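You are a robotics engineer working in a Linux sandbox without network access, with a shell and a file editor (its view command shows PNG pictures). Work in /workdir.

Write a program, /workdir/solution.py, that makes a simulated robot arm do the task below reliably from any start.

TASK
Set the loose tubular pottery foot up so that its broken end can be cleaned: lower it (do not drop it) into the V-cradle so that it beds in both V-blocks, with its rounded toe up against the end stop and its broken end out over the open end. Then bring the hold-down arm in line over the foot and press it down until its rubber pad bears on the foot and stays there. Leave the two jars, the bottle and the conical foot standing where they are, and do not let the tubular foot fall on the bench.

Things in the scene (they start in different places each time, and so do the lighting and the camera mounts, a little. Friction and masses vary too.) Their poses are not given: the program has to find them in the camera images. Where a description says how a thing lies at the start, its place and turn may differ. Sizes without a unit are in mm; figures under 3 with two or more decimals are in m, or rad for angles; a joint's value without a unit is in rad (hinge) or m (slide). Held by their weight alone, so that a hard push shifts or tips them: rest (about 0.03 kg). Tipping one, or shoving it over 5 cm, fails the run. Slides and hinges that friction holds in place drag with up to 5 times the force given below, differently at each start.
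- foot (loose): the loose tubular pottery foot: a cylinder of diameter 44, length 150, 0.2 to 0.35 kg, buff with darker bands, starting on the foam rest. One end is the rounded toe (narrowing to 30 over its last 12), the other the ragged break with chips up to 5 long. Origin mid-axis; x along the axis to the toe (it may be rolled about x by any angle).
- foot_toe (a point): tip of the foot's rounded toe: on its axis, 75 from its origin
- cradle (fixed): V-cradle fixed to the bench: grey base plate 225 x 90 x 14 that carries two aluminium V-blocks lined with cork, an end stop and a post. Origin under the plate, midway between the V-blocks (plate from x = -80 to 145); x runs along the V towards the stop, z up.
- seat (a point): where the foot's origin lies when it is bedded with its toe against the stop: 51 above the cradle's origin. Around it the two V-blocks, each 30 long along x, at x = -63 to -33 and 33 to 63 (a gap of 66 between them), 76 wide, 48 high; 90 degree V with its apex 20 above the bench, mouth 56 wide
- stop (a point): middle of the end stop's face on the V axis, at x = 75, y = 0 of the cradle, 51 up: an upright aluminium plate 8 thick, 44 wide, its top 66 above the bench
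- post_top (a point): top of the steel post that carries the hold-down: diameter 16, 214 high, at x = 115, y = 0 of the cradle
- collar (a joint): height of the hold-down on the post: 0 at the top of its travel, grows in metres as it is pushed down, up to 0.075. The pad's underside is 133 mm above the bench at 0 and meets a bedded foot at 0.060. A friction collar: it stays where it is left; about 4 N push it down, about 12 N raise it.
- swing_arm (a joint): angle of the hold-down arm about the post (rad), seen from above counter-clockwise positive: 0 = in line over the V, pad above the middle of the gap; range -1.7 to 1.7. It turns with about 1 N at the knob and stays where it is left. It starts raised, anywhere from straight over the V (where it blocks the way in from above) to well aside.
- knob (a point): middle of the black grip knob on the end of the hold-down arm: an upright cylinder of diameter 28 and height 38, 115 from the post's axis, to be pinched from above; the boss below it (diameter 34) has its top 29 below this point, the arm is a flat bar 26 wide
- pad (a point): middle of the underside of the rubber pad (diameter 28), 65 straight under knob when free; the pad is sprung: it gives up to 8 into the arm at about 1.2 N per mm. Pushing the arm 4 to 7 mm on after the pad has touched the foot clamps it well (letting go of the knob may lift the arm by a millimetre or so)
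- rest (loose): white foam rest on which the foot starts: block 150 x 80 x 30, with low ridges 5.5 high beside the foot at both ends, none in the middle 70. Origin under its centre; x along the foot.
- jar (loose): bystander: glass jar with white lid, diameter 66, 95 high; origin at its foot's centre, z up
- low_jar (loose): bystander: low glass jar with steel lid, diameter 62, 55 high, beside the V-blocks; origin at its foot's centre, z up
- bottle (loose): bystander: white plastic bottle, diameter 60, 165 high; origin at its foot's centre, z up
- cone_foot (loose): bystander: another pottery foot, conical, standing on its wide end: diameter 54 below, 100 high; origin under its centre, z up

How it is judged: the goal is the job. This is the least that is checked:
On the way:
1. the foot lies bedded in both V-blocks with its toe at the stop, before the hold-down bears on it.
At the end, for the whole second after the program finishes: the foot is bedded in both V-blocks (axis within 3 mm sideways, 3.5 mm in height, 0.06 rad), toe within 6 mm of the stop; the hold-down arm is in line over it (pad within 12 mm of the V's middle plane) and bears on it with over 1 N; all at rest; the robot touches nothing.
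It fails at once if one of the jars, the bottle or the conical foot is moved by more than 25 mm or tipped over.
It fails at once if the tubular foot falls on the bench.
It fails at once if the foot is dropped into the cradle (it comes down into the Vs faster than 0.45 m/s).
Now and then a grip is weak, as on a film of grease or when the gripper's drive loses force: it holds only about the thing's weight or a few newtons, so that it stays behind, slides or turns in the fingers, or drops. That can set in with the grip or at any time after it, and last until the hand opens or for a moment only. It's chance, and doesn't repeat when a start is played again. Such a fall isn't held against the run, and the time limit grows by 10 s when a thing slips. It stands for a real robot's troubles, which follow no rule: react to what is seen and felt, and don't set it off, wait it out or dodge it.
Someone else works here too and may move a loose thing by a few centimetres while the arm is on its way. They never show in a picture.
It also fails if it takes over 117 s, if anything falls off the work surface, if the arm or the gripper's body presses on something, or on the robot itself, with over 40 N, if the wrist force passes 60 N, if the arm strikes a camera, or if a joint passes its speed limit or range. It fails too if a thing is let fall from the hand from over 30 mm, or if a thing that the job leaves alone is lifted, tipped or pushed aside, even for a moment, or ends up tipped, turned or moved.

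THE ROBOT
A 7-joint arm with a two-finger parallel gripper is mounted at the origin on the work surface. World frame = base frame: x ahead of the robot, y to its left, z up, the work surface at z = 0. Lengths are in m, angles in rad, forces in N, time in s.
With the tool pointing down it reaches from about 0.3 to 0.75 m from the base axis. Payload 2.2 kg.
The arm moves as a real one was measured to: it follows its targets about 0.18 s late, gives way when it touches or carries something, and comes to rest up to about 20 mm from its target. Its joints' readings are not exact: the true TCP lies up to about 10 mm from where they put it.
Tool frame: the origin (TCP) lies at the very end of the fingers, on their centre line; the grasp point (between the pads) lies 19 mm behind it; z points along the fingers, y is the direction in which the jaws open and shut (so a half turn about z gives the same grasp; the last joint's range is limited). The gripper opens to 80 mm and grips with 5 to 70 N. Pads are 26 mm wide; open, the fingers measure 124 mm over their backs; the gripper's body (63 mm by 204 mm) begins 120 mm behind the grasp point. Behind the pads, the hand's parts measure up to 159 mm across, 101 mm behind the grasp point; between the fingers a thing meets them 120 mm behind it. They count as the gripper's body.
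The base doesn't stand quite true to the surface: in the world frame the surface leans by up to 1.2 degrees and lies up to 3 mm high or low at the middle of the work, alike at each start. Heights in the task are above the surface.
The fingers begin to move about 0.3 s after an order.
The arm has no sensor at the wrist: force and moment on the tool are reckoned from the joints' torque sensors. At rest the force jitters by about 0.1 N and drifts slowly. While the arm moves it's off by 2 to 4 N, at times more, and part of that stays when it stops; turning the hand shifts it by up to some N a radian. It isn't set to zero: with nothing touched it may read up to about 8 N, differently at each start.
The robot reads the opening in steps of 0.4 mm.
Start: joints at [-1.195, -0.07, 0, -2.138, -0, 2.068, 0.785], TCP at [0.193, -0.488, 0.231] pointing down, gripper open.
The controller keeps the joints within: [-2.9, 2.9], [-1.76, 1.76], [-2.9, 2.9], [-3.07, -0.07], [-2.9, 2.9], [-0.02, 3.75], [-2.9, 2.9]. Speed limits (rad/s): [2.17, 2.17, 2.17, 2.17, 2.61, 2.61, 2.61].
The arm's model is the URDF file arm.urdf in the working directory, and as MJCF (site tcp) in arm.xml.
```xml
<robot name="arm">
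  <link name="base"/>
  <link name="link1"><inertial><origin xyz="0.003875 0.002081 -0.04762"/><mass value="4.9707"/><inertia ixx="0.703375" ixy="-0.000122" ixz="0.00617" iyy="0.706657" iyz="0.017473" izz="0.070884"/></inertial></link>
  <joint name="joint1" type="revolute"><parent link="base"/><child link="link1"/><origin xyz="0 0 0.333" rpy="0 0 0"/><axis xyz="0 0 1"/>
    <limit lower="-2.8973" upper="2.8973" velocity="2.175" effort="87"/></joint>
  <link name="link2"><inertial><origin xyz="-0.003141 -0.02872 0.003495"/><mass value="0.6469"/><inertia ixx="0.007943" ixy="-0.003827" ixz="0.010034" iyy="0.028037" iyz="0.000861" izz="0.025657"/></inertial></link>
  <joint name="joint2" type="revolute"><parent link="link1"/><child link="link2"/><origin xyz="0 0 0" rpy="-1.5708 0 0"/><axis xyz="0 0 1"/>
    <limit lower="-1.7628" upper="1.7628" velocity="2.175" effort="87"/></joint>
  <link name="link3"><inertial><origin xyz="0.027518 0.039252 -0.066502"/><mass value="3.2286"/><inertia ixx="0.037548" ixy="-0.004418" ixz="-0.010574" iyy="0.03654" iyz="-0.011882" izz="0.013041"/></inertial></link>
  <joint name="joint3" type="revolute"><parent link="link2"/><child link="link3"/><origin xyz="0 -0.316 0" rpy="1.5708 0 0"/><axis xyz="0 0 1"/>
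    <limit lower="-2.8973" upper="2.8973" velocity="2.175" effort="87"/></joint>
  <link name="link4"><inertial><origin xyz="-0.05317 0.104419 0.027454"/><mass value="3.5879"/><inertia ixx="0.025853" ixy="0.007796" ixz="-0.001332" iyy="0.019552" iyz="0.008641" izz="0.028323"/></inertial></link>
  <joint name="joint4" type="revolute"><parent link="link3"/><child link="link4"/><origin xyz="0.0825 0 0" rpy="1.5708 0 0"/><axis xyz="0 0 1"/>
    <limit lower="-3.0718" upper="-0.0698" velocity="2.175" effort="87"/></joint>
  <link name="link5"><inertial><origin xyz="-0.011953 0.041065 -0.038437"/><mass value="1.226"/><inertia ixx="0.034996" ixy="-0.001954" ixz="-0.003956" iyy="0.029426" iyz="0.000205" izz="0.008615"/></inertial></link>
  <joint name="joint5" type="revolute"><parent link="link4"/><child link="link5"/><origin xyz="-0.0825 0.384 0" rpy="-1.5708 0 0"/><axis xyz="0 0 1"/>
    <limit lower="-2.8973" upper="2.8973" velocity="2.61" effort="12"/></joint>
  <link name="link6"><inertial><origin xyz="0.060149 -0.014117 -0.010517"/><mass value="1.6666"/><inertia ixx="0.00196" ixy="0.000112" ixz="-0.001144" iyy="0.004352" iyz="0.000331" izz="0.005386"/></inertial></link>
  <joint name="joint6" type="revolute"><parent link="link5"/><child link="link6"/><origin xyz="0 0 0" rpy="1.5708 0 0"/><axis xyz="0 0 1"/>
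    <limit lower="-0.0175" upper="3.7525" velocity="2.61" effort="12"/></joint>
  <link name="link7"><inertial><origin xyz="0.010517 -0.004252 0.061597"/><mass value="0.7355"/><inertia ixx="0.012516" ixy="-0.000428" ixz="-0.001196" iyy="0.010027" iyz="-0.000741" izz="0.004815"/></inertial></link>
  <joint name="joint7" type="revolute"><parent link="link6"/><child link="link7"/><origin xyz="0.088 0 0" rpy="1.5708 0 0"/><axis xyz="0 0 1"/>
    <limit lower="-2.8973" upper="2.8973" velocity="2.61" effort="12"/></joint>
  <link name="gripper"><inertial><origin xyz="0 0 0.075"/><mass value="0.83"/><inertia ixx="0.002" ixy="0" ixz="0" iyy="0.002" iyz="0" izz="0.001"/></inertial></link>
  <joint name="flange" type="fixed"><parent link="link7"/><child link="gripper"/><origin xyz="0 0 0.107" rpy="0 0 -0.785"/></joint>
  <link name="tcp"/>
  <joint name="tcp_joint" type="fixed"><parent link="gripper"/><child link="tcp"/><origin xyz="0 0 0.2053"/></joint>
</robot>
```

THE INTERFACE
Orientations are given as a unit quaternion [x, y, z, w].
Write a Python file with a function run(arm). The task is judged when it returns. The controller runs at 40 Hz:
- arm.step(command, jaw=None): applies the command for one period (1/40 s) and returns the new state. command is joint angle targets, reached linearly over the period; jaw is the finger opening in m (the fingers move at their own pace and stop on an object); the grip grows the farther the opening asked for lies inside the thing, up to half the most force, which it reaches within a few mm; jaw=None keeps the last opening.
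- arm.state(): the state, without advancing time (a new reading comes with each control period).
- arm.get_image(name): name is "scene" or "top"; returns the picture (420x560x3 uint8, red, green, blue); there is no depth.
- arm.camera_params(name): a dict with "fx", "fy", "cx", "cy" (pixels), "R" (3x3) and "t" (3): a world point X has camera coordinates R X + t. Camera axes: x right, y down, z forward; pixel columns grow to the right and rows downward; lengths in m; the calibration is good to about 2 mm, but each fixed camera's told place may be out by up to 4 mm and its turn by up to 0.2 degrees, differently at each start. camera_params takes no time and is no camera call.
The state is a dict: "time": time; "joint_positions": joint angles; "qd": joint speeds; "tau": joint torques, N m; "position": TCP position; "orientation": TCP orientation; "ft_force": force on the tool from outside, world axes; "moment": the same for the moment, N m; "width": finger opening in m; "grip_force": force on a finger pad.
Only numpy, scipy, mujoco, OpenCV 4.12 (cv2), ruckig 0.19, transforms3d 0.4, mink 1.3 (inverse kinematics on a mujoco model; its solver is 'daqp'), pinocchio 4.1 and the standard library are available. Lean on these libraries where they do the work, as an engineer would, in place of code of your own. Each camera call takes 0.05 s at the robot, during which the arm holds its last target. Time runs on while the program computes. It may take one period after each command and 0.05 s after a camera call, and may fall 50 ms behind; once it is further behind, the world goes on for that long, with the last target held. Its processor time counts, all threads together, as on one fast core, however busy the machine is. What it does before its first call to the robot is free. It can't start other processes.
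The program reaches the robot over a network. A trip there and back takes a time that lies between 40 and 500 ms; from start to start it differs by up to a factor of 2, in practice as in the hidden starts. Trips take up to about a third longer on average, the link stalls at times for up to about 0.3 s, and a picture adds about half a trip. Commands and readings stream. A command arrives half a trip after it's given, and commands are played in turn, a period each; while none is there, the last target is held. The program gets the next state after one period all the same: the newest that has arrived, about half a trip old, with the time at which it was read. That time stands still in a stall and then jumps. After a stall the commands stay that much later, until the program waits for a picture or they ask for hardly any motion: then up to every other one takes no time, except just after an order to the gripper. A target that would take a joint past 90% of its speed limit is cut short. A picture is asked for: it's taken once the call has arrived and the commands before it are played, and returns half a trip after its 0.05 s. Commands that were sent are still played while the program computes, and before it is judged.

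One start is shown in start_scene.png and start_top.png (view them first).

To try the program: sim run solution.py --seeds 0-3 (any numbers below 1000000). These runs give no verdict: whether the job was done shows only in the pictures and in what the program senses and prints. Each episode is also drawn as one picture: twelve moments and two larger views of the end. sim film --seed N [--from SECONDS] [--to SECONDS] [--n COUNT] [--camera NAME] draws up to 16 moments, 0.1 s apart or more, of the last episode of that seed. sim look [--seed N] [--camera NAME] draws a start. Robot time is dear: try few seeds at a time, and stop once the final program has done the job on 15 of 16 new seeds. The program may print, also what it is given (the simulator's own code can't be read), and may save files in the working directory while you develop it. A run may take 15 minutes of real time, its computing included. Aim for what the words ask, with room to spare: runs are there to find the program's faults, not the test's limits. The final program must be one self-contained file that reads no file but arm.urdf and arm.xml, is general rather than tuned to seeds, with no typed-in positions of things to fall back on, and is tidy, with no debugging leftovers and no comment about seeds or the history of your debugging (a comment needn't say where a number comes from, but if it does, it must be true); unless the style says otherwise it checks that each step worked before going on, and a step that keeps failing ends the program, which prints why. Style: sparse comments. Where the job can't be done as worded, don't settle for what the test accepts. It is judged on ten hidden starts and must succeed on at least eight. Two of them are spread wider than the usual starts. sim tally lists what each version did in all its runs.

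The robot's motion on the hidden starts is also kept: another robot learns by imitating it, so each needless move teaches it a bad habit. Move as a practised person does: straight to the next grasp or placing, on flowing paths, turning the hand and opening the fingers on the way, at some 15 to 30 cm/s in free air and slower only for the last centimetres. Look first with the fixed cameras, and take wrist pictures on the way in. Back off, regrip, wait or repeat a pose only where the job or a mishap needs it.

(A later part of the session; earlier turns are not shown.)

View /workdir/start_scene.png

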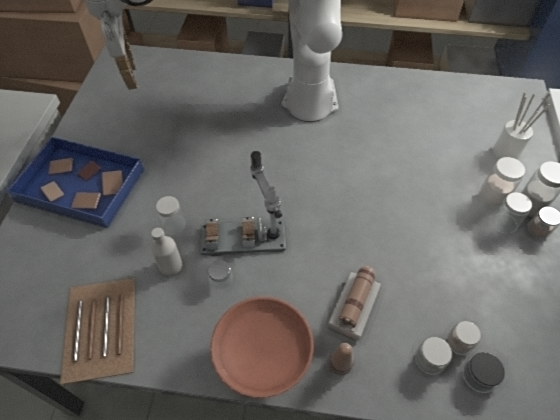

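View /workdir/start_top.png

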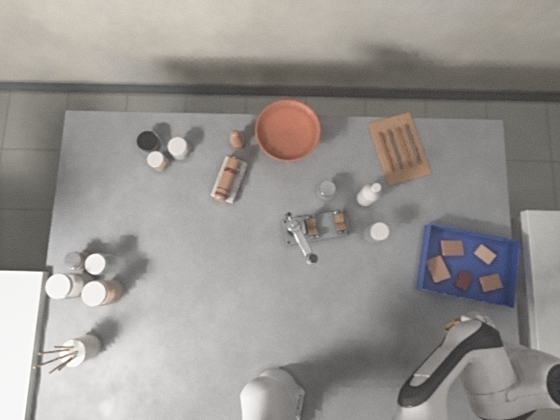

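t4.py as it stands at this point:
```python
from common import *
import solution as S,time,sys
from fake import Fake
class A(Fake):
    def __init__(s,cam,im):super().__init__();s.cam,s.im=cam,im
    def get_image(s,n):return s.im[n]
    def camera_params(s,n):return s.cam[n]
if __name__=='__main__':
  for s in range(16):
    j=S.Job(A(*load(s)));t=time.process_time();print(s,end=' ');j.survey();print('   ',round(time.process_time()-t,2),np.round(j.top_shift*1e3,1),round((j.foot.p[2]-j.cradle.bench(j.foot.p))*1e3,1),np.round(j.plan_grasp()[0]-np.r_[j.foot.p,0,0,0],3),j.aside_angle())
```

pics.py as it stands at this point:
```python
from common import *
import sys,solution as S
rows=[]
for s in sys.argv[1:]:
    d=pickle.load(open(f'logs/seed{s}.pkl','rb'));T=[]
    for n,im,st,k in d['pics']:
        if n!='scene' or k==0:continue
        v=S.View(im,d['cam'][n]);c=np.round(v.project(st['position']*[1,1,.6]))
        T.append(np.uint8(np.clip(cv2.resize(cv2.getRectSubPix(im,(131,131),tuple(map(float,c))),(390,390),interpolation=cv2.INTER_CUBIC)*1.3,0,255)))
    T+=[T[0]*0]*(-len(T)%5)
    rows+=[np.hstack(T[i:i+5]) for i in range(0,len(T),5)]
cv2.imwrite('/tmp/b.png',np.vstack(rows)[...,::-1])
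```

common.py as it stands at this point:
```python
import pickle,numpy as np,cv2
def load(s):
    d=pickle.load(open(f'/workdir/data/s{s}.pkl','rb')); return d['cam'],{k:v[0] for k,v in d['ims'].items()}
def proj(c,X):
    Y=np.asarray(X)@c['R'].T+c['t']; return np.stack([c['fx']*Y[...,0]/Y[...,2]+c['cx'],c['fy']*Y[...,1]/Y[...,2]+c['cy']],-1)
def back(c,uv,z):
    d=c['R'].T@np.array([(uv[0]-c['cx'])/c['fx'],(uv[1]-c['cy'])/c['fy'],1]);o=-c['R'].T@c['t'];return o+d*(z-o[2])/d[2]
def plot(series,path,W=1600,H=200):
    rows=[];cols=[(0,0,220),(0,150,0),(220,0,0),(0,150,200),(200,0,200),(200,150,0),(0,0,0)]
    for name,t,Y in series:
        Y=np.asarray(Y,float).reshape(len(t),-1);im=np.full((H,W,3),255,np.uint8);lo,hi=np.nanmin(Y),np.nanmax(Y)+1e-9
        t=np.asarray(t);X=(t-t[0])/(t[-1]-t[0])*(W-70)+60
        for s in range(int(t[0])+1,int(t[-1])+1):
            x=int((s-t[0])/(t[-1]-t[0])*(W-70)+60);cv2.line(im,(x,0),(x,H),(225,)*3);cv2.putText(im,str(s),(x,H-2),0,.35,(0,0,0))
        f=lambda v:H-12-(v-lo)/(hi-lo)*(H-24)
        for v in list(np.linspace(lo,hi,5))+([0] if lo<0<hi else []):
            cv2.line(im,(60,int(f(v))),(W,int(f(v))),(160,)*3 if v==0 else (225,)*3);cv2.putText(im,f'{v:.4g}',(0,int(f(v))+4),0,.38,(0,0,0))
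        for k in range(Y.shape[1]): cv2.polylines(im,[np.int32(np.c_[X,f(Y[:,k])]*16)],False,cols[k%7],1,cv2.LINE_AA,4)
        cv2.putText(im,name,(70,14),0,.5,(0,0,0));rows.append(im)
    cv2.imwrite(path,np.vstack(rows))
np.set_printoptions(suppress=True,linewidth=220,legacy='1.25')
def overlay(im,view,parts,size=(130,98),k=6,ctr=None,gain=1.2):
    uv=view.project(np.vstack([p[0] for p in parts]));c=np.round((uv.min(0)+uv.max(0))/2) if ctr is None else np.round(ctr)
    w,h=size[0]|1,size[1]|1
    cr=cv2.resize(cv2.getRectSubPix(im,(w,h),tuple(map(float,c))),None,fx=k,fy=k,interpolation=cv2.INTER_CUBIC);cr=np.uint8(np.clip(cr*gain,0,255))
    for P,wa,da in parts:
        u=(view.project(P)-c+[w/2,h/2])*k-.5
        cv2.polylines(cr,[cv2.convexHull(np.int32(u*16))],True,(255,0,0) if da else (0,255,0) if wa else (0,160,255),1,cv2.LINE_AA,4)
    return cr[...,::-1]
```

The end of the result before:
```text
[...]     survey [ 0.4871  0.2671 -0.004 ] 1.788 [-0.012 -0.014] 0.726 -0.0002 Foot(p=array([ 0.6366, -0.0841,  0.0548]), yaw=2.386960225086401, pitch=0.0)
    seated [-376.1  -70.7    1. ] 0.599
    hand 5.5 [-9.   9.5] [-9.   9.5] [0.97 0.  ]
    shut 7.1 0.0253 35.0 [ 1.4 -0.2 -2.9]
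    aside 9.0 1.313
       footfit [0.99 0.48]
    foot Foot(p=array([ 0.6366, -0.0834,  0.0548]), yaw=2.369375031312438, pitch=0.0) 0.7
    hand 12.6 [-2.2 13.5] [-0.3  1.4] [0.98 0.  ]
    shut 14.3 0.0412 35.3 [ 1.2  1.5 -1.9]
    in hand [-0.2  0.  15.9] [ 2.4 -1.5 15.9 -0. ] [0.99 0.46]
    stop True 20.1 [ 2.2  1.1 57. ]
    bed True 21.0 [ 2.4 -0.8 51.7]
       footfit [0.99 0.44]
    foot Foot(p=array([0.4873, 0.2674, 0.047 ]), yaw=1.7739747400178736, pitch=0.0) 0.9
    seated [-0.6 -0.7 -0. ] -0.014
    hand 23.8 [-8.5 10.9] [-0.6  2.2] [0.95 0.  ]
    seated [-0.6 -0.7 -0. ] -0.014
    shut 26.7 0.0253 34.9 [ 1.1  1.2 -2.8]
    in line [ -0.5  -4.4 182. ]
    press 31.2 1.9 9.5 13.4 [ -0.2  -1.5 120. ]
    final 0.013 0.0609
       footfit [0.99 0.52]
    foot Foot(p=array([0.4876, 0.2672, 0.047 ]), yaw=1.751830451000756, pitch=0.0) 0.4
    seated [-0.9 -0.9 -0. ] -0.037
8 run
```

```bash
cd /workdir; for s in $(seq 48 175); do for c in scene top; do p=$(sim look --seed $s --camera $c | awk '{print $2}'); mv $p looks/${s}_$c.png; done; done
cat > mkcam.py <<'E'
from common import *
refs=[load(s) for s in range(16)]
sift=cv2.SIFT_create(contrastThreshold=.01);bf=cv2.BFMatcher()
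def feats(im):
    g=cv2.resize(cv2.cvtColor(im,cv2.COLOR_RGB2GRAY),None,fx=2,fy=2,interpolation=cv2.INTER_CUBIC);k,d=sift.detectAndCompute(g,None);return (np.array([p.pt for p in k])+.5)/2-.5,d
R={}
for c in('top','scene'):
    R[c]=[]
    for cam,im in refs[:6]:
        uv,d=feats(im[c]);X=np.array([back(cam[c],u,.02) for u in uv]);ok=(X[:,0]>-.05)&(X[:,0]<.9)&(abs(X[:,1])<.8)&((abs(X[:,1])>.4)|(X[:,0]>.74)|(X[:,0]<.2));R[c].append((X[ok],d[ok]))
for s in range(16,176):
    cam={};ims={}
    for c in R:
        im=cv2.imread(f'looks/{s}_{c}.png')[...,::-1].copy();uv,d=feats(im);P=[];U=[]
        for X,dr in R[c]:
            for a,b in bf.knnMatch(dr,d,k=2):
                if a.distance<.7*b.distance and np.linalg.norm(proj(refs[0][0][c],X[a.queryIdx])-uv[a.trainIdx])<35:P.append(X[a.queryIdx]);U.append(uv[a.trainIdx])
        k=refs[0][0][c];K=np.array([[k['fx'],0,k['cx']],[0,k['fy'],k['cy']],[0,0,1]])
        ok,r,t,inl=cv2.solvePnPRansac(np.array(P),np.array(U),K,None,cv2.Rodrigues(k['R'])[0],k['t'].reshape(3,1).copy(),True,200,3)
        cam[c]=dict(k,R=cv2.Rodrigues(r)[0],t=t.ravel());ims[c]=[im]
    pickle.dump(dict(cam=cam,ims=ims),open(f'data/s{s}.pkl','wb'))
E
python mkcam.py
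cat > t7.py <<'E'
from t4 import *
import io,contextlib
from multiprocessing import Pool
def one(s):
    o=io.StringIO()
    with contextlib.redirect_stdout(o):
        cam,im=load(s);j=S.Job(A(cam,im));t=time.process_time()
        try:ok=j.survey()
        except Exception as e:return s,str(e),None
    if not ok:return s,'nofoot '+o.getvalue(),None
    v=S.View(im['scene'],cam['scene']);c=j.cradle;t=time.process_time()-t
    T=np.hstack([overlay(im['scene'],v,c.base()[9:13]+[c.hold_down()[i] for i in(3,7)],(120,100),2),overlay(im['scene'],v,j.foot.parts(v)[1:6:4],(70,100),2)]).copy();cv2.putText(T,str(s),(2,14),0,.5,(0,255,255))
    if abs(c.swing)<S.CLEAR_SWING:sw=j.aside_angle();j.cradle=S.replace(c,swing=sw)
    g,_=j.plan_grasp()
    return s,np.r_[c.xy,c.yaw,c.swing,c.collar,j.foot.p[:2],j.foot.p[2]-c.bench(j.foot.p),S.wrap(j.foot.yaw-c.yaw),j.foot.pitch,np.linalg.norm(g[:2]-j.foot.p[:2]),g[5],t,j.cradle.swing],T
with Pool(4) as P:R=P.map(one,range(176))
X=np.array([r[1] for r in R if r[2] is not None]);print(len(X));print(X.min(0).round(3));print(X.max(0).round(3))
for r in R:
    if r[2] is None or abs(r[1][7]-.052)>1e-4 or r[1][10]>.002 or r[1][11]!=0 or r[1][12]>.7:print(r[0],r[1] if r[2] is None else r[1].round(3))
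T=[r[2] for r in R[16:] if r[2] is not None];T+=[T[0]*0]*(-len(T)%40)
for k in range(len(T)//40):cv2.imwrite(f'/tmp/m{k}.png',np.vstack([np.hstack(T[k*40+i*5:k*40+i*5+5]) for i in range(8)]))
E
OMP_NUM_THREADS=1 python t7.py; python pics.py 7 12
```

View /tmp/b.png

View /tmp/m0.png

```text
79
[ 0.431 -0.275  1.251 -1.432 -0.007  0.459 -0.311  0.013 -1.95  -0.248  0.    -0.24   0.398 -1.432]
[0.653 0.32  1.89  0.841 0.042 0.709 0.287 0.07  1.844 0.173 0.003 0.    1.485 1.32 ]
18 [ 0.507  0.151  1.32  -0.535  0.027  0.64  -0.216  0.033  0.626  0.003  0.     0.     0.425 -1.32 ]
19 the cradle is not to be seen
20 the cradle is not to be seen
21 [ 0.513 -0.253  1.326  0.383  0.019  0.583  0.212  0.049 -1.202  0.173  0.002  0.     0.398  1.32 ]
22 the cradle is not to be seen
24 the cradle is not to be seen
26 the cradle is not to be seen
27 the cradle is not to be seen
28 the cradle is not to be seen
29 nofoot    footfit [0.95 0.23]
   footfit [0.95 0.06]
   footfit [0.94 0.18]
   footfit [ 0.94 -0.01]
   footfit [0.9  0.04]
   footfit [0.91 0.06]
   footfit [0.9  0.01]
   footfit [0.9  0.07]

30 nofoot    footfit [0.92 0.09]
   footfit [0.92 0.09]
   footfit [0.93 0.06]
   footfit [0.93 0.19]
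   footfit [0.84 0.02]
   footfit [0.84 0.09]
   footfit [0.86 0.04]
   footfit [0.86 0.03]

31 [ 0.618  0.084  1.548  0.552  0.031  0.486 -0.224  0.066 -1.146  0.15   0.002  0.     0.4   -1.32 ]
32 the cradle is not to be seen
33 nofoot    footfit [0.98 0.18]
   footfit [0.98 0.06]
   footfit [0.97 0.14]
   footfit [ 0.97 -0.1 ]
   footfit [0.96 0.11]
   footfit [ 0.97 -0.  ]
   footfit [-0.11  0.03]
   footfit [-0.6  -0.03]

34 [ 0.561 -0.237  1.634  0.118  0.024  0.564  0.152  0.032  1.176 -0.123  0.002 -0.     0.41   1.32 ]
35 the cradle is not to be seen
37 the cradle is not to be seen
38 the cradle is not to be seen
39 the cradle is not to be seen
40 [ 0.488  0.168  1.311 -0.409 -0.007  0.512 -0.238  0.017 -0.591  0.096  0.001  0.     0.544 -1.32 ]
41 nofoot    footfit [0.97 0.29]
   footfit [0.98 0.04]
   footfit [0.96 0.16]
   footfit [0.97 0.04]
   footfit [0.96 0.1 ]
   footfit [0.97 0.08]
   footfit [0.95 0.18]
   footfit [0.93 0.3 ]

42 the cradle is not to be seen
43 [ 0.549 -0.21   1.748 -0.73   0.018  0.573  0.168  0.022 -1.324  0.     0.     0.     0.419 -1.32 ]
44 nofoot    footfit [0.97 0.17]
   footfit [0.98 0.1 ]
   footfit [0.97 0.3 ]
   footfit [ 0.97 -0.02]
   footfit [0.97 0.28]
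   footfit [0.94 0.08]
   footfit [0.87 0.02]
   footfit [ 0.87 -0.02]

45 [ 0.54  -0.128  1.765  0.416  0.026  0.605  0.199  0.059  0.537  0.08   0.001 -0.     0.672  1.32 ]
46 the cradle is not to be seen
47 [ 0.481 -0.142  1.267 -0.147  0.029  0.655  0.142  0.043  1.609  0.147  0.002 -0.     0.415 -1.32 ]
48 the cradle is not to be seen
50 [ 0.529 -0.128  1.845  0.409  0.029  0.65   0.238  0.022 -0.41   0.     0.     0.     0.53   1.32 ]
51 the cradle is not to be seen
52 the cradle is not to be seen
53 [ 0.585  0.227  1.832 -1.169  0.013  0.66  -0.092  0.045  0.186  0.     0.    -0.     0.43  -1.169]
54 [ 0.458  0.197  1.617 -1.371  0.009  0.466 -0.311  0.031 -1.932  0.079  0.001  0.     0.604 -1.371]
55 the cradle is not to be seen
56 the cradle is not to be seen
57 [ 0.636 -0.245  1.431 -1.217  0.042  0.6    0.098  0.042  0.953  0.057  0.001 -0.     1.01  -1.217]
58 the cradle is not to be seen
59 [ 0.533  0.278  1.485  0.476  0.033  0.49  -0.032  0.053  1.657 -0.176  0.002  0.     0.552 -1.32 ]
60 [ 0.584  0.306  1.89  -1.303  0.028  0.492 -0.271  0.035  1.397 -0.109  0.002 -0.     0.496 -1.303]
61 [ 0.508  0.097  1.688  0.204  0.014  0.504 -0.217  0.043  1.366 -0.131  0.002 -0.     0.471  1.32 ]
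62 the cradle is not to be seen
63 the cradle is not to be seen
65 the cradle is not to be seen
66 [ 0.477  0.22   1.664  0.351  0.026  0.67  -0.123  0.052 -0.249  0.     0.    -0.     0.75   1.32 ]
67 the cradle is not to be seen
68 the cradle is not to be seen
69 the cradle is not to be seen
70 the cradle is not to be seen
71 [ 0.653 -0.174  1.613 -0.394  0.024  0.574  0.058  0.037 -1.066  0.058  0.001  0.     0.414 -1.32 ]
72 [ 0.586  0.177  1.316 -0.426  0.021  0.646 -0.102  0.04  -1.4   -0.001  0.     0.     0.651 -1.32 ]
73 the cradle is not to be seen
74 [ 0.513  0.135  1.681 -1.13   0.017  0.593 -0.169  0.045  1.179 -0.055  0.001 -0.     0.414 -1.32 ]
75 nofoot    footfit [0.92 0.03]
   footfit [0.92 0.  ]
   footfit [0.82 0.33]
   footfit [0.82 0.06]
   footfit [0.91 0.02]
   footfit [0.91 0.01]
   footfit [0.   0.03]
   footfit [-0.26 -0.05]

76 the cradle is not to be seen
77 nofoot    footfit [0.9  0.28]
   footfit [ 0.89 -0.05]
   footfit [0.86 0.24]
   footfit [ 0.86 -0.02]
   footfit [ 0.82 -0.08]
   footfit [0.82 0.15]
   footfit [0.87 0.07]
   footfit [0.88 0.28]

79 the cradle is not to be seen
80 [ 0.631  0.116  1.63   0.508  0.027  0.642 -0.233  0.037  0.729 -0.032  0.    -0.     0.405 -1.32 ]
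82 the cradle is not to be seen
83 the cradle is not to be seen
84 the cradle is not to be seen
85 the cradle is not to be seen
86 the cradle is not to be seen
87 the cradle is not to be seen
88 the cradle is not to be seen
89 the cradle is not to be seen
90 [ 0.541 -0.244  1.524  0.841  0.014  0.597  0.165  0.015  0.889 -0.089  0.001 -0.     0.548  1.32 ]
92 the cradle is not to be seen
93 [ 0.624  0.23   1.539  0.219  0.015  0.563 -0.113  0.044 -0.249  0.037  0.001  0.     0.415 -1.32 ]
94 the cradle is not to be seen
95 the cradle is not to be seen
96 [ 0.554 -0.101  1.55  -1.21   0.027  0.618  0.148  0.039  1.839 -0.116  0.002 -0.     0.506 -1.21 ]
97 the cradle is not to be seen
98 nofoot    footfit [0.92 0.11]
   footfit [ 0.92 -0.05]
   footfit [0.87 0.04]
   footfit [0.87 0.06]
   footfit [0.95 0.06]
   footfit [0.94 0.24]
   footfit [0.86 0.03]
   footfit [0.84 0.06]

100 [ 0.536 -0.08   1.251  0.006  0.026  0.515  0.172  0.038  1.824 -0.087  0.001 -0.     0.476  1.32 ]
101 [ 0.562  0.303  1.626 -0.854  0.025  0.652 -0.214  0.022 -0.568  0.     0.     0.     0.678 -1.32 ]
102 [ 0.629 -0.233  1.427 -0.174  0.022  0.543  0.072  0.04   0.05   0.042  0.001  0.     0.406 -1.32 ]
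103 nofoot    footfit [0.98 0.27]
   footfit [0.98 0.03]
   footfit [0.98 0.19]
   footfit [0.98 0.  ]
   footfit [ 0.96 -0.03]
   footfit [ 0.97 -0.01]
   footfit [0.93 0.01]
   footfit [0.92 0.18]

105 nofoot    footfit [0.95 0.06]
   footfit [0.95 0.07]
   footfit [0.94 0.22]
   footfit [0.94 0.08]
   footfit [ 0.89 -0.04]
   footfit [ 0.92 -0.03]
   footfit [0.92 0.16]
   footfit [ 0.89 -0.02]

106 the cradle is not to be seen
107 the cradle is not to be seen
108 nofoot    footfit [0.81 0.27]
   footfit [0.82 0.02]
   footfit [ 0.93 -0.04]
   footfit [ 0.93 -0.03]
   footfit [ 0.93 -0.07]
   footfit [ 0.92 -0.04]
   footfit [ 0.9  -0.02]
   footfit [ 0.91 -0.03]

109 the cradle is not to be seen
110 the cradle is not to be seen
111 the cradle is not to be seen
112 the cradle is not to be seen
113 the cradle is not to be seen
114 the cradle is not to be seen
115 [ 0.49   0.135  1.763 -0.838  0.028  0.637 -0.21   0.041 -0.901  0.03   0.     0.     0.428 -1.32 ]
116 the cradle is not to be seen
117 the cradle is not to be seen
118 nofoot    footfit [0.89 0.23]
   footfit [0.9  0.03]
   footfit [-0.4   0.02]
   footfit [-0.36  0.06]
   footfit [-0.15 -0.05]
   footfit [-0.53 -0.01]
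   footfit [ 0.03 -0.02]
   footfit [-0.03 -0.01]

119 the cradle is not to be seen
120 [ 0.562 -0.239  1.654 -1.166  0.019  0.541  0.086  0.038 -1.011 -0.009  0.     0.     0.676 -1.166]
121 [ 0.596 -0.118  1.618  0.017  0.028  0.463  0.243  0.022 -0.525  0.     0.     0.     0.415 -1.32 ]
122 the cradle is not to be seen
123 the cradle is not to be seen
124 the cradle is not to be seen
125 [ 0.522 -0.2    1.384  0.688  0.024  0.603  0.287  0.03   1.526 -0.248  0.003 -0.     0.414  1.32 ]
126 the cradle is not to be seen
127 nofoot    footfit [ 0.89 -0.01]
   footfit [0.88 0.04]
   footfit [-0.48 -0.02]
   footfit [-0.51 -0.08]
   footfit [0.87 0.28]
   footfit [0.88 0.06]
   footfit [0.22 0.09]
   footfit [ 0.14 -0.07]

128 the cradle is not to be seen
129 the cradle is not to be seen
130 [ 0.484  0.285  1.521 -0.981  0.015  0.496 -0.218  0.04   0.175  0.041  0.001  0.     0.549 -1.32 ]
131 [ 0.522 -0.252  1.347 -1.159  0.032  0.609  0.113  0.052  0.602  0.     0.    -0.     0.775 -1.159]
132 nofoot    footfit [0.99 0.29]
   footfit [0.99 0.05]
   footfit [0.99 0.29]
   footfit [0.98 0.09]
   footfit [ 0.92 -0.  ]
   footfit [ 0.96 -0.02]
   footfit [0.9  0.06]
   footfit [0.9  0.02]

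133 nofoot    footfit [0.94 0.23]
   footfit [0.94 0.02]
   footfit [0.92 0.12]
   footfit [0.92 0.17]
   footfit [0.94 0.01]
   footfit [ 0.94 -0.06]
   footfit [-0.51 -0.01]
   footfit [-0.61 -0.05]

134 [ 0.553  0.239  1.753  0.518  0.027  0.559 -0.106  0.042  0.23  -0.01   0.    -0.     0.635 -1.32 ]
135 the cradle is not to be seen
136 the cradle is not to be seen
137 [ 0.547 -0.26   1.624 -1.089  0.018  0.461  0.269  0.013 -0.707  0.055  0.001  0.     0.424 -1.32 ]
138 nofoot    footfit [0.97 0.23]
   footfit [0.97 0.  ]
   footfit [ 0.92 -0.04]
   footfit [0.95 0.03]
   footfit [0.97 0.17]
   footfit [ 0.96 -0.06]
   footfit [0.86 0.04]
   footfit [ 0.87 -0.07]

139 nofoot    footfit [-0.62 -0.05]
   footfit [-0.72  0.01]
   footfit [ 0.91 -0.02]
   footfit [0.91 0.  ]
   footfit [-0.38  0.12]
   footfit [-0.43 -0.03]
   footfit [-0.25 -0.  ]
   footfit [-0.37 -0.01]

140 [ 0.593 -0.214  1.374 -0.794  0.015  0.597  0.074  0.041 -1.016  0.155  0.002  0.     0.77  -1.32 ]
141 [ 0.491  0.217  1.366 -1.432  0.026  0.595 -0.072  0.04  -0.693  0.11   0.002  0.     0.442 -1.432]
142 [ 0.535  0.244  1.833  0.319  0.006  0.547 -0.25   0.019 -1.462  0.135  0.002  0.     0.568 -1.32 ]
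143 nofoot    footfit [0.84 0.17]
   footfit [0.83 0.05]
   footfit [-0.15  0.02]
   footfit [-0.34 -0.  ]
   footfit [ 0.81 -0.  ]
   footfit [0.81 0.08]
   footfit [0.91 0.02]
   footfit [0.91 0.04]

144 [ 0.556  0.142  1.308 -0.911  0.012  0.506 -0.175  0.05   1.456 -0.094  0.001  0.     0.418 -1.32 ]
145 [ 0.534 -0.23   1.354 -1.321  0.035  0.675  0.244  0.044  1.583  0.001  0.    -0.     0.547 -1.321]
147 the cradle is not to be seen
148 the cradle is not to be seen
149 [ 0.571 -0.188  1.691 -1.215  0.023  0.68   0.084  0.04   1.672 -0.036  0.001 -0.     0.488 -1.215]
150 the cradle is not to be seen
151 the cradle is not to be seen
152 [ 0.581  0.115  1.574 -1.31   0.028  0.502 -0.199  0.055 -0.763  0.085  0.001  0.     0.53  -1.31 ]
154 [ 0.644 -0.275  1.391  0.083  0.032  0.584  0.174  0.05   1.345  0.137  0.002 -0.     0.898 -1.32 ]
155 the cradle is not to be seen
156 the cradle is not to be seen
157 the cradle is not to be seen
158 the cradle is not to be seen
159 [ 0.455  0.089  1.45  -1.263  0.018  0.46  -0.267  0.041  1.19  -0.121  0.002 -0.     0.42  -1.263]
160 the cradle is not to be seen
161 the cradle is not to be seen
162 [ 0.604  0.102  1.749 -0.646  0.026  0.641 -0.232  0.07  -0.842  0.067  0.001  0.     1.485 -1.32 ]
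163 the cradle is not to be seen
164 [ 0.499 -0.088  1.315 -0.371  0.024  0.546  0.13   0.036 -1.71   0.167  0.003 -0.24   0.632 -1.32 ]
165 nofoot    footfit [0.92 0.05]
   footfit [0.92 0.28]
   footfit [0.91 0.12]
   footfit [0.92 0.22]
   footfit [0.87 0.29]
   footfit [ 0.88 -0.  ]
   footfit [0.04 0.09]
   footfit [-0.23  0.01]

166 the cradle is not to be seen
167 the cradle is not to be seen
168 the cradle is not to be seen
169 the cradle is not to be seen
170 [ 0.544  0.29   1.855  0.279  0.03   0.536 -0.03   0.069 -1.385  0.073  0.001  0.     0.654 -1.32 ]
171 [ 0.431 -0.174  1.422  0.221  0.036  0.667  0.139  0.04   0.034  0.01   0.     0.     0.524  1.32 ]
172 nofoot    footfit [0.99 0.26]
   footfit [0.98 0.06]
   footfit [0.98 0.27]
   footfit [0.97 0.07]
   footfit [0.95 0.03]
   footfit [0.97 0.06]
   footfit [0.87 0.14]
   footfit [0.87 0.08]

174 the cradle is not to be seen
```

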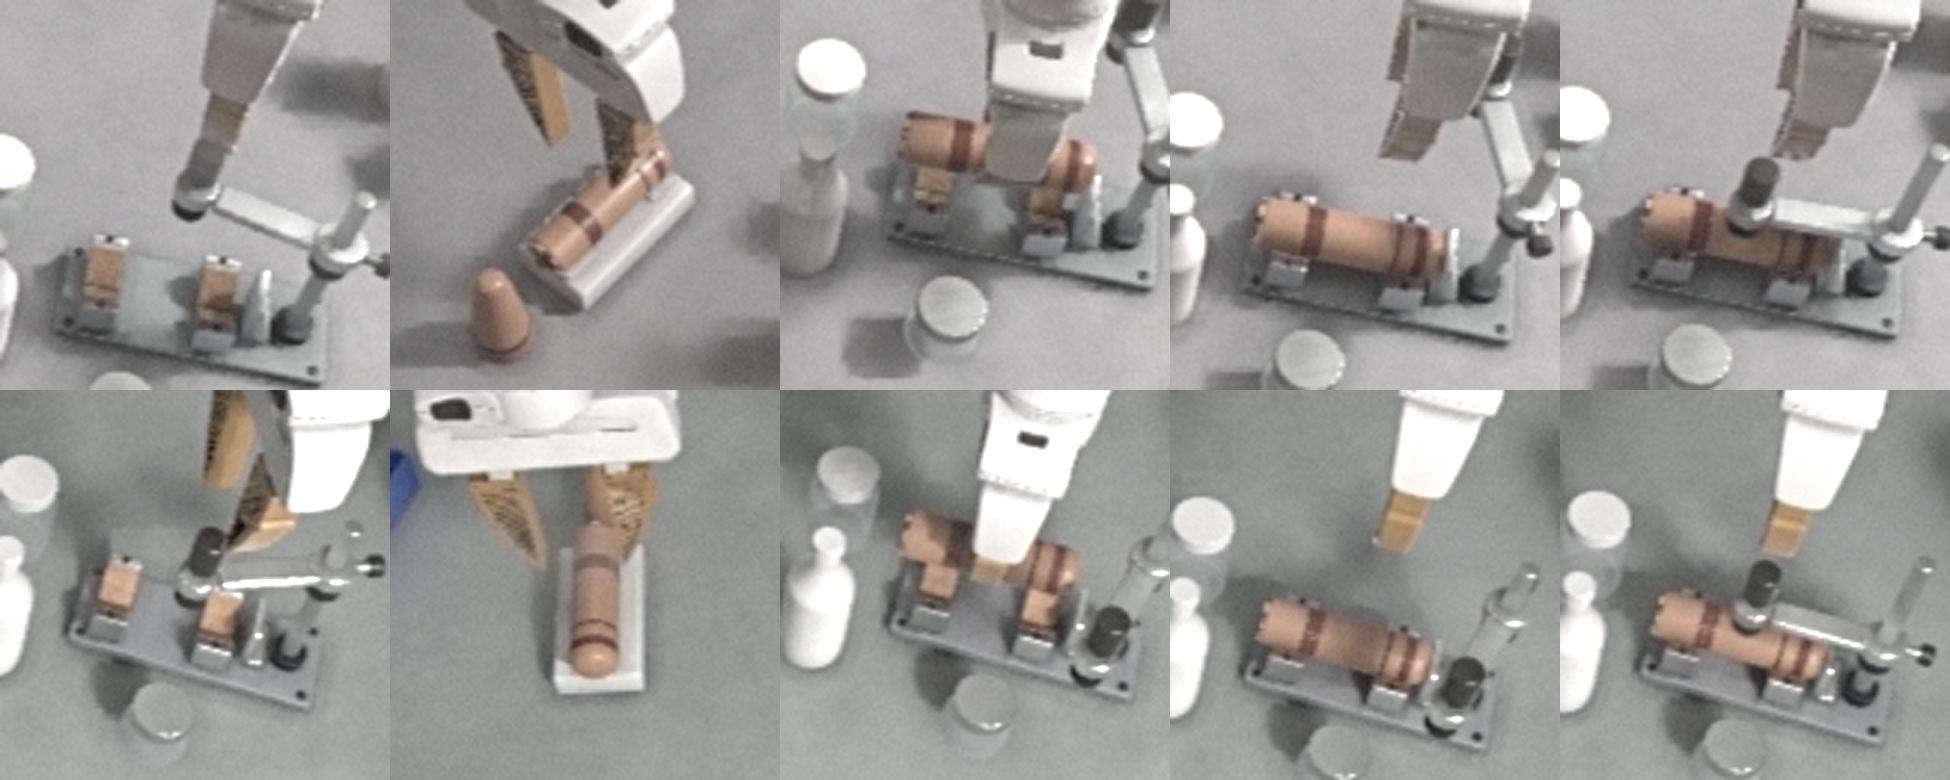

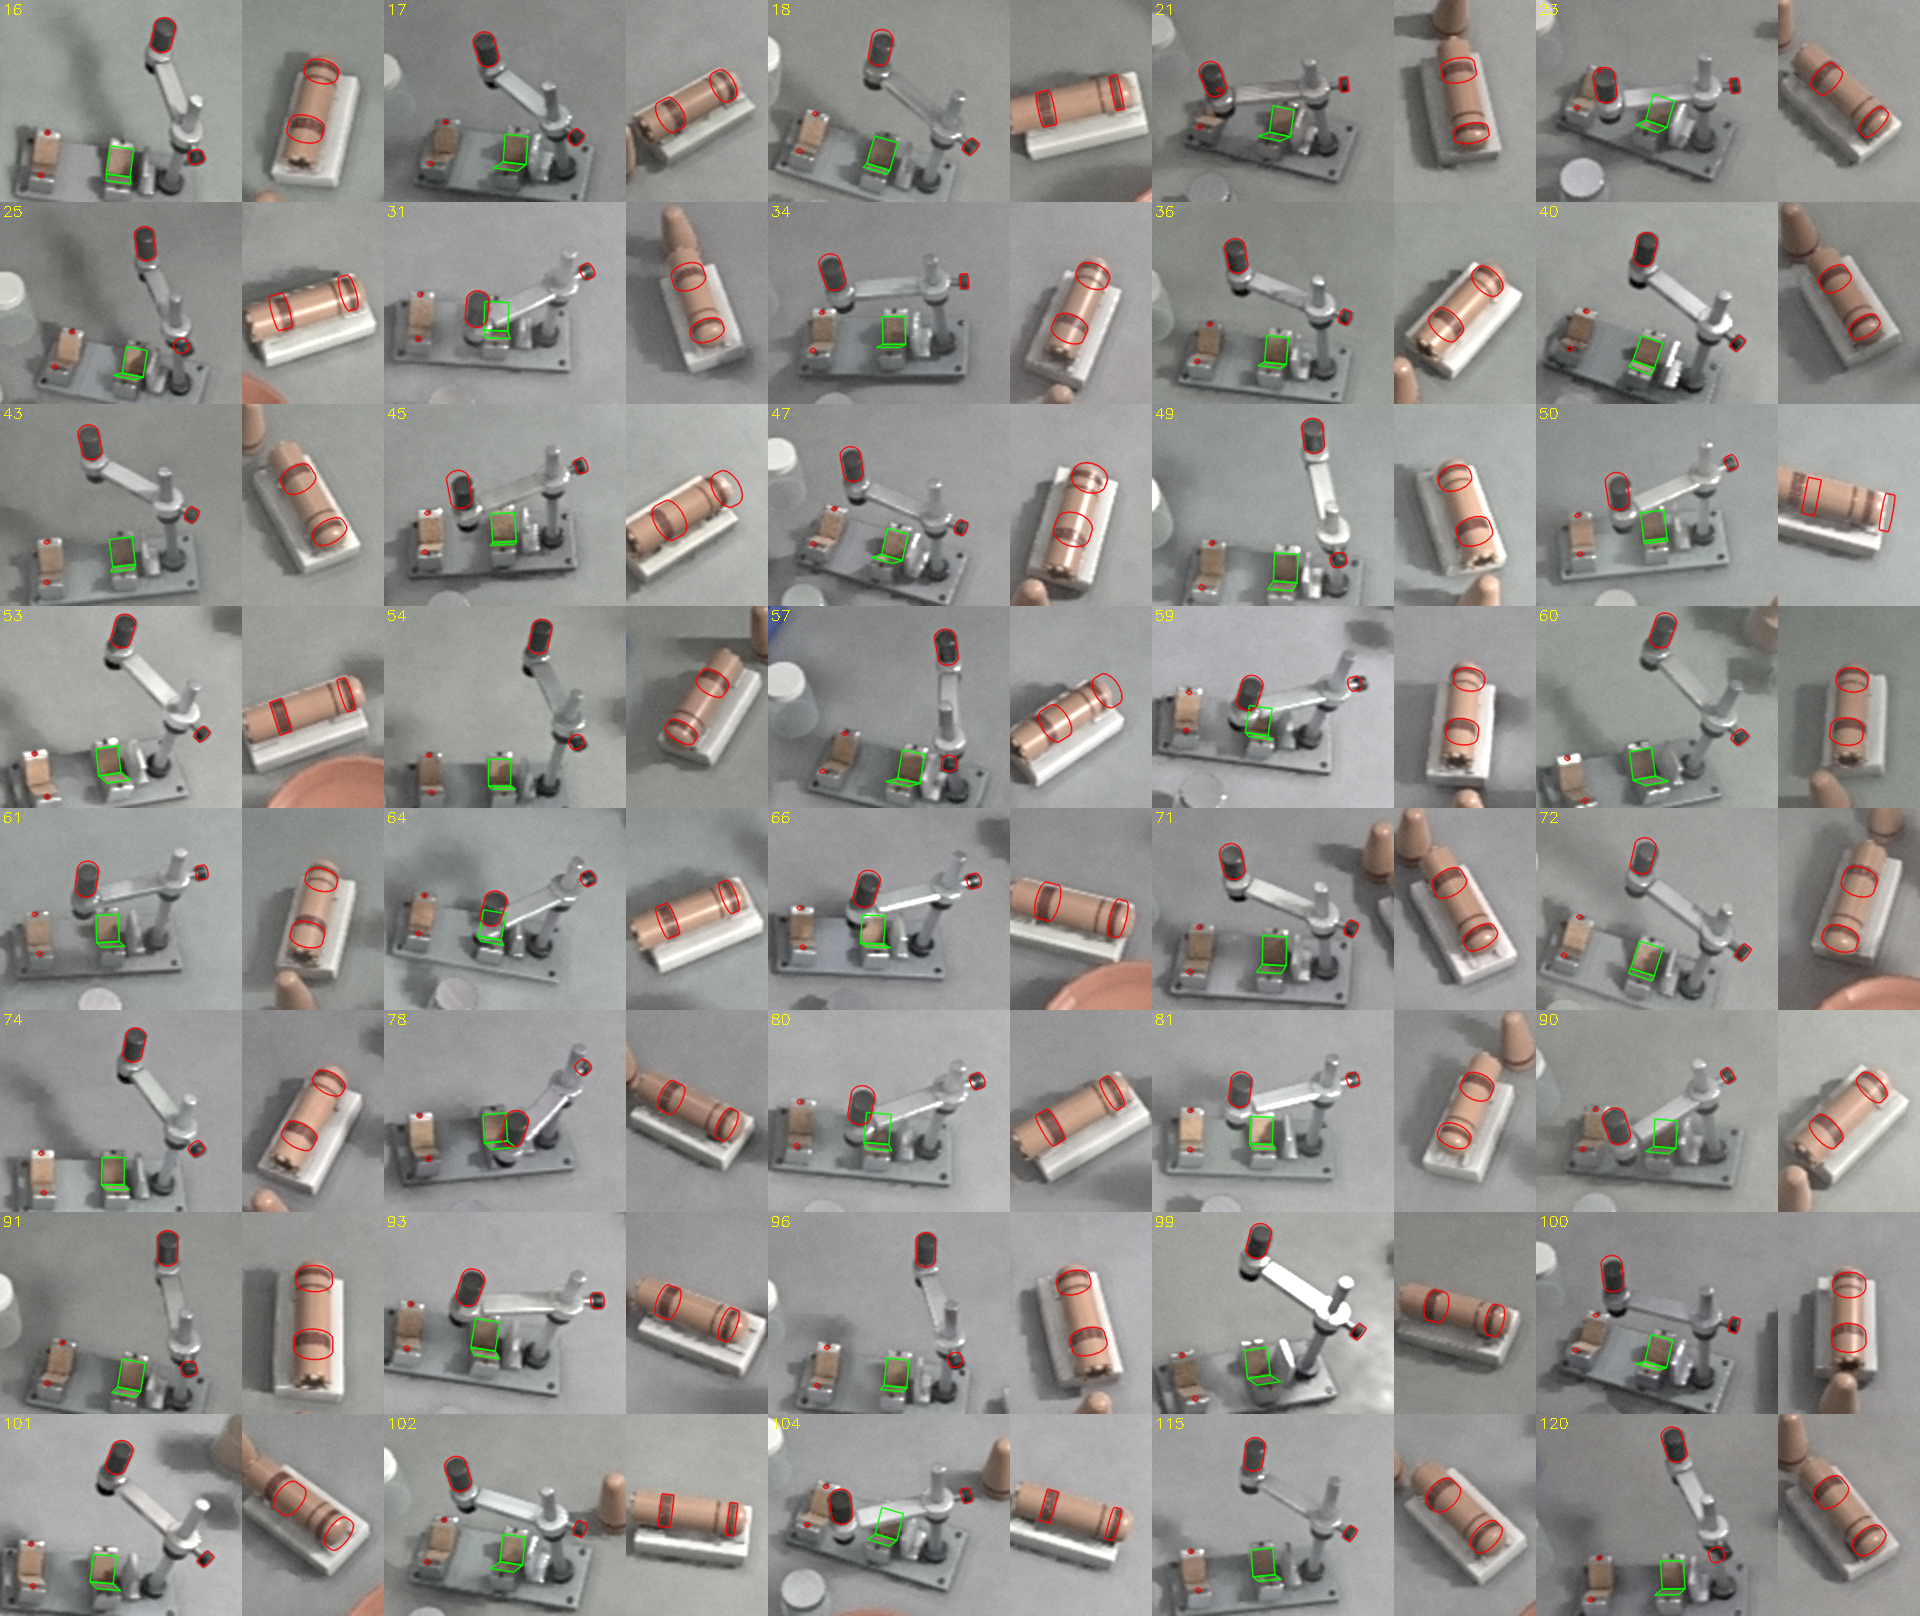

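```bash
cd /workdir; cat > mkcam.py <<'E'
from common import *
from scipy.optimize import least_squares
from multiprocessing import Pool
cv2.setNumThreads(1)
refs=[load(s) for s in range(16)]
def f(im):
    g=np.log(im.astype(np.float32)+10);g=np.dstack([g.mean(2),2*(g[...,0]-g[...,2])]);return cv2.GaussianBlur(g,(0,0),.8)-cv2.GaussianBlur(g,(0,0),5)
# static patches: (u,v) in the picture of start 0, height
PT={'top':[(280,97,.06),(250,125,.06),(310,125,.06),(280,150,.06),(367,113,0),(402,106,0),(422,163,0),(385,172,0),(422,218,.04),(515,228,.04),(512,290,.04),(417,280,.04),(448,237,.01),(481,243,.01),(487,272,.01),(167,142,.08),(148,157,.07),(88,264,.1),(64,262,.08),(87,294,.13),(50,288,.13),(55,109,0),(500,110,0)],
'scene':[(257,291,.06),(211,337,.06),(304,337,.06),(257,384,.06),(68,286,0),(128,277,0),(130,368,0),(64,376,0),(50,141,.04),(131,154,.04),(100,218,.04),(52,163,.01),(44,190,.01),(78,197,.01),(426,338,.08),(456,320,.07),(474,356,.06),(494,157,.13),(536,162,.13),(504,191,.1),(277,100,0),(324,101,0)]}
RF={c:[f(r[1][c]) for r in refs[:6]] for c in PT}
def est(s):
    cam={};ims={}
    for c in PT:
        im=cv2.imread(f'looks/{s}_{c}.png')[...,::-1].copy();F=cv2.copyMakeBorder(f(im),60,60,60,60,0);P=[];U=[]
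        for u,v,z in PT[c]:
            X=back(refs[0][0][c],(u,v),z)
            for k in range(6):
                uv=proj(refs[k][0][c],X);t=np.dstack([cv2.getRectSubPix(np.ascontiguousarray(RF[c][k][...,i]),(27,27),tuple(uv)) for i in(0,1)])
                x,y=np.round(uv).astype(int)+60;r=cv2.matchTemplate(F[y-38:y+39,x-38:x+39],t,cv2.TM_CCOEFF_NORMED);_,m,_,(a,b)=cv2.minMaxLoc(r)
                if m>.6 and 0<a<50 and 0<b<50:
                    q=lambda l,c,h:.5*(l-h)/(l-2*c+h)
                    P.append(X);U.append((x-60+a-25+q(*r[b,a-1:a+2]),y-60+b-25+q(*r[b-1:b+2,a])))
        k=refs[0][0][c];eye=np.mean([-r[0][c]['R'].T@r[0][c]['t'] for r in refs],0)
        def mk(x):R=cv2.Rodrigues(x[:3])[0]@k['R'];return dict(k,R=R,t=-R@(eye+x[3:]))
        x=np.zeros(6)
        for sc in(5,1,.5):x=least_squares(lambda x:np.r_[(proj(mk(x),np.array(P))-U).ravel(),x[3:]/.012],x,loss='cauchy',f_scale=sc,x_scale=.01).x
        cam[c]=mk(x);ims[c]=[im]
    if s<16:return [np.round((back(refs[s][0][c],proj(cam[c],X),0)-X)[:2]*1e3,1) for c in cam for X in(np.array([.55,-.2,0]),np.array([.55,.2,0]))]
    pickle.dump(dict(cam=cam,ims=ims),open(f'data/s{s}.pkl','wb'))
with Pool(4) as P:R=P.map(est,range(6,176))
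for r in R[:10]:print(r)
E
OMP_NUM_THREADS=1 python mkcam.py; OMP_NUM_THREADS=1 python t7.py | head -80
```

```text
[array([-0.5, -2.3]), array([-2.5, -2.3]), array([ 2.1, -1.2]), array([ 1.1, -0.7])]
[array([-0.2, -1.9]), array([-2.3, -2. ]), array([-3.8,  0.3]), array([-3.3,  0.7])]
[array([-0.5, -1.9]), array([-0.1, -1.8]), array([ 4.2, -2.1]), array([ 5.9, -2.4])]
[array([6.4, 0.9]), array([6.4, 1. ]), array([-1.6,  2.6]), array([-1.6,  2.8])]
[array([ 0.2, -0.8]), array([ 0.4, -0.9]), array([2.5, 2.2]), array([3. , 2.6])]
[array([-3.2, -1.1]), array([-5. , -0.9]), array([-3.1, -3.4]), array([-3.4, -3.1])]
[array([1.6, 2.8]), array([1.5, 2.3]), array([ 4.3, -0.4]), array([ 5.5, -1.4])]
[array([4.4, 0.3]), array([3.5, 1.2]), array([-1.4, -0.5]), array([-0.3, -0.4])]
[array([-1. ,  2.9]), array([-3. ,  3.2]), array([-0.3,  3. ]), array([-1.1,  3. ])]
[array([0.5, 2.7]), array([-0.9,  2.9]), array([0.3, 1.5]), array([1.1, 0.9])]
176
[ 0.427 -0.275  1.271 -1.397 -0.001  0.421 -0.339  0.052 -2.267  0.     0.    -0.12   0.413 -1.397]
[0.648 0.323 1.863 0.899 0.025 0.695 0.302 0.055 1.956 0.094 0.001 0.    0.774 1.32 ]
31 [ 0.595  0.098  1.553  0.564  0.016  0.461 -0.22   0.055 -1.146  0.094  0.001  0.     0.426 -1.32 ]
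100 [ 0.512 -0.065  1.293  0.036  0.003  0.488  0.193  0.052  1.822  0.     0.    -0.     0.774  1.32 ]
164 [ 0.475 -0.08   1.364 -0.354 -0.     0.518  0.142  0.052 -1.727  0.     0.001 -0.12   0.525 -1.32 ]
```

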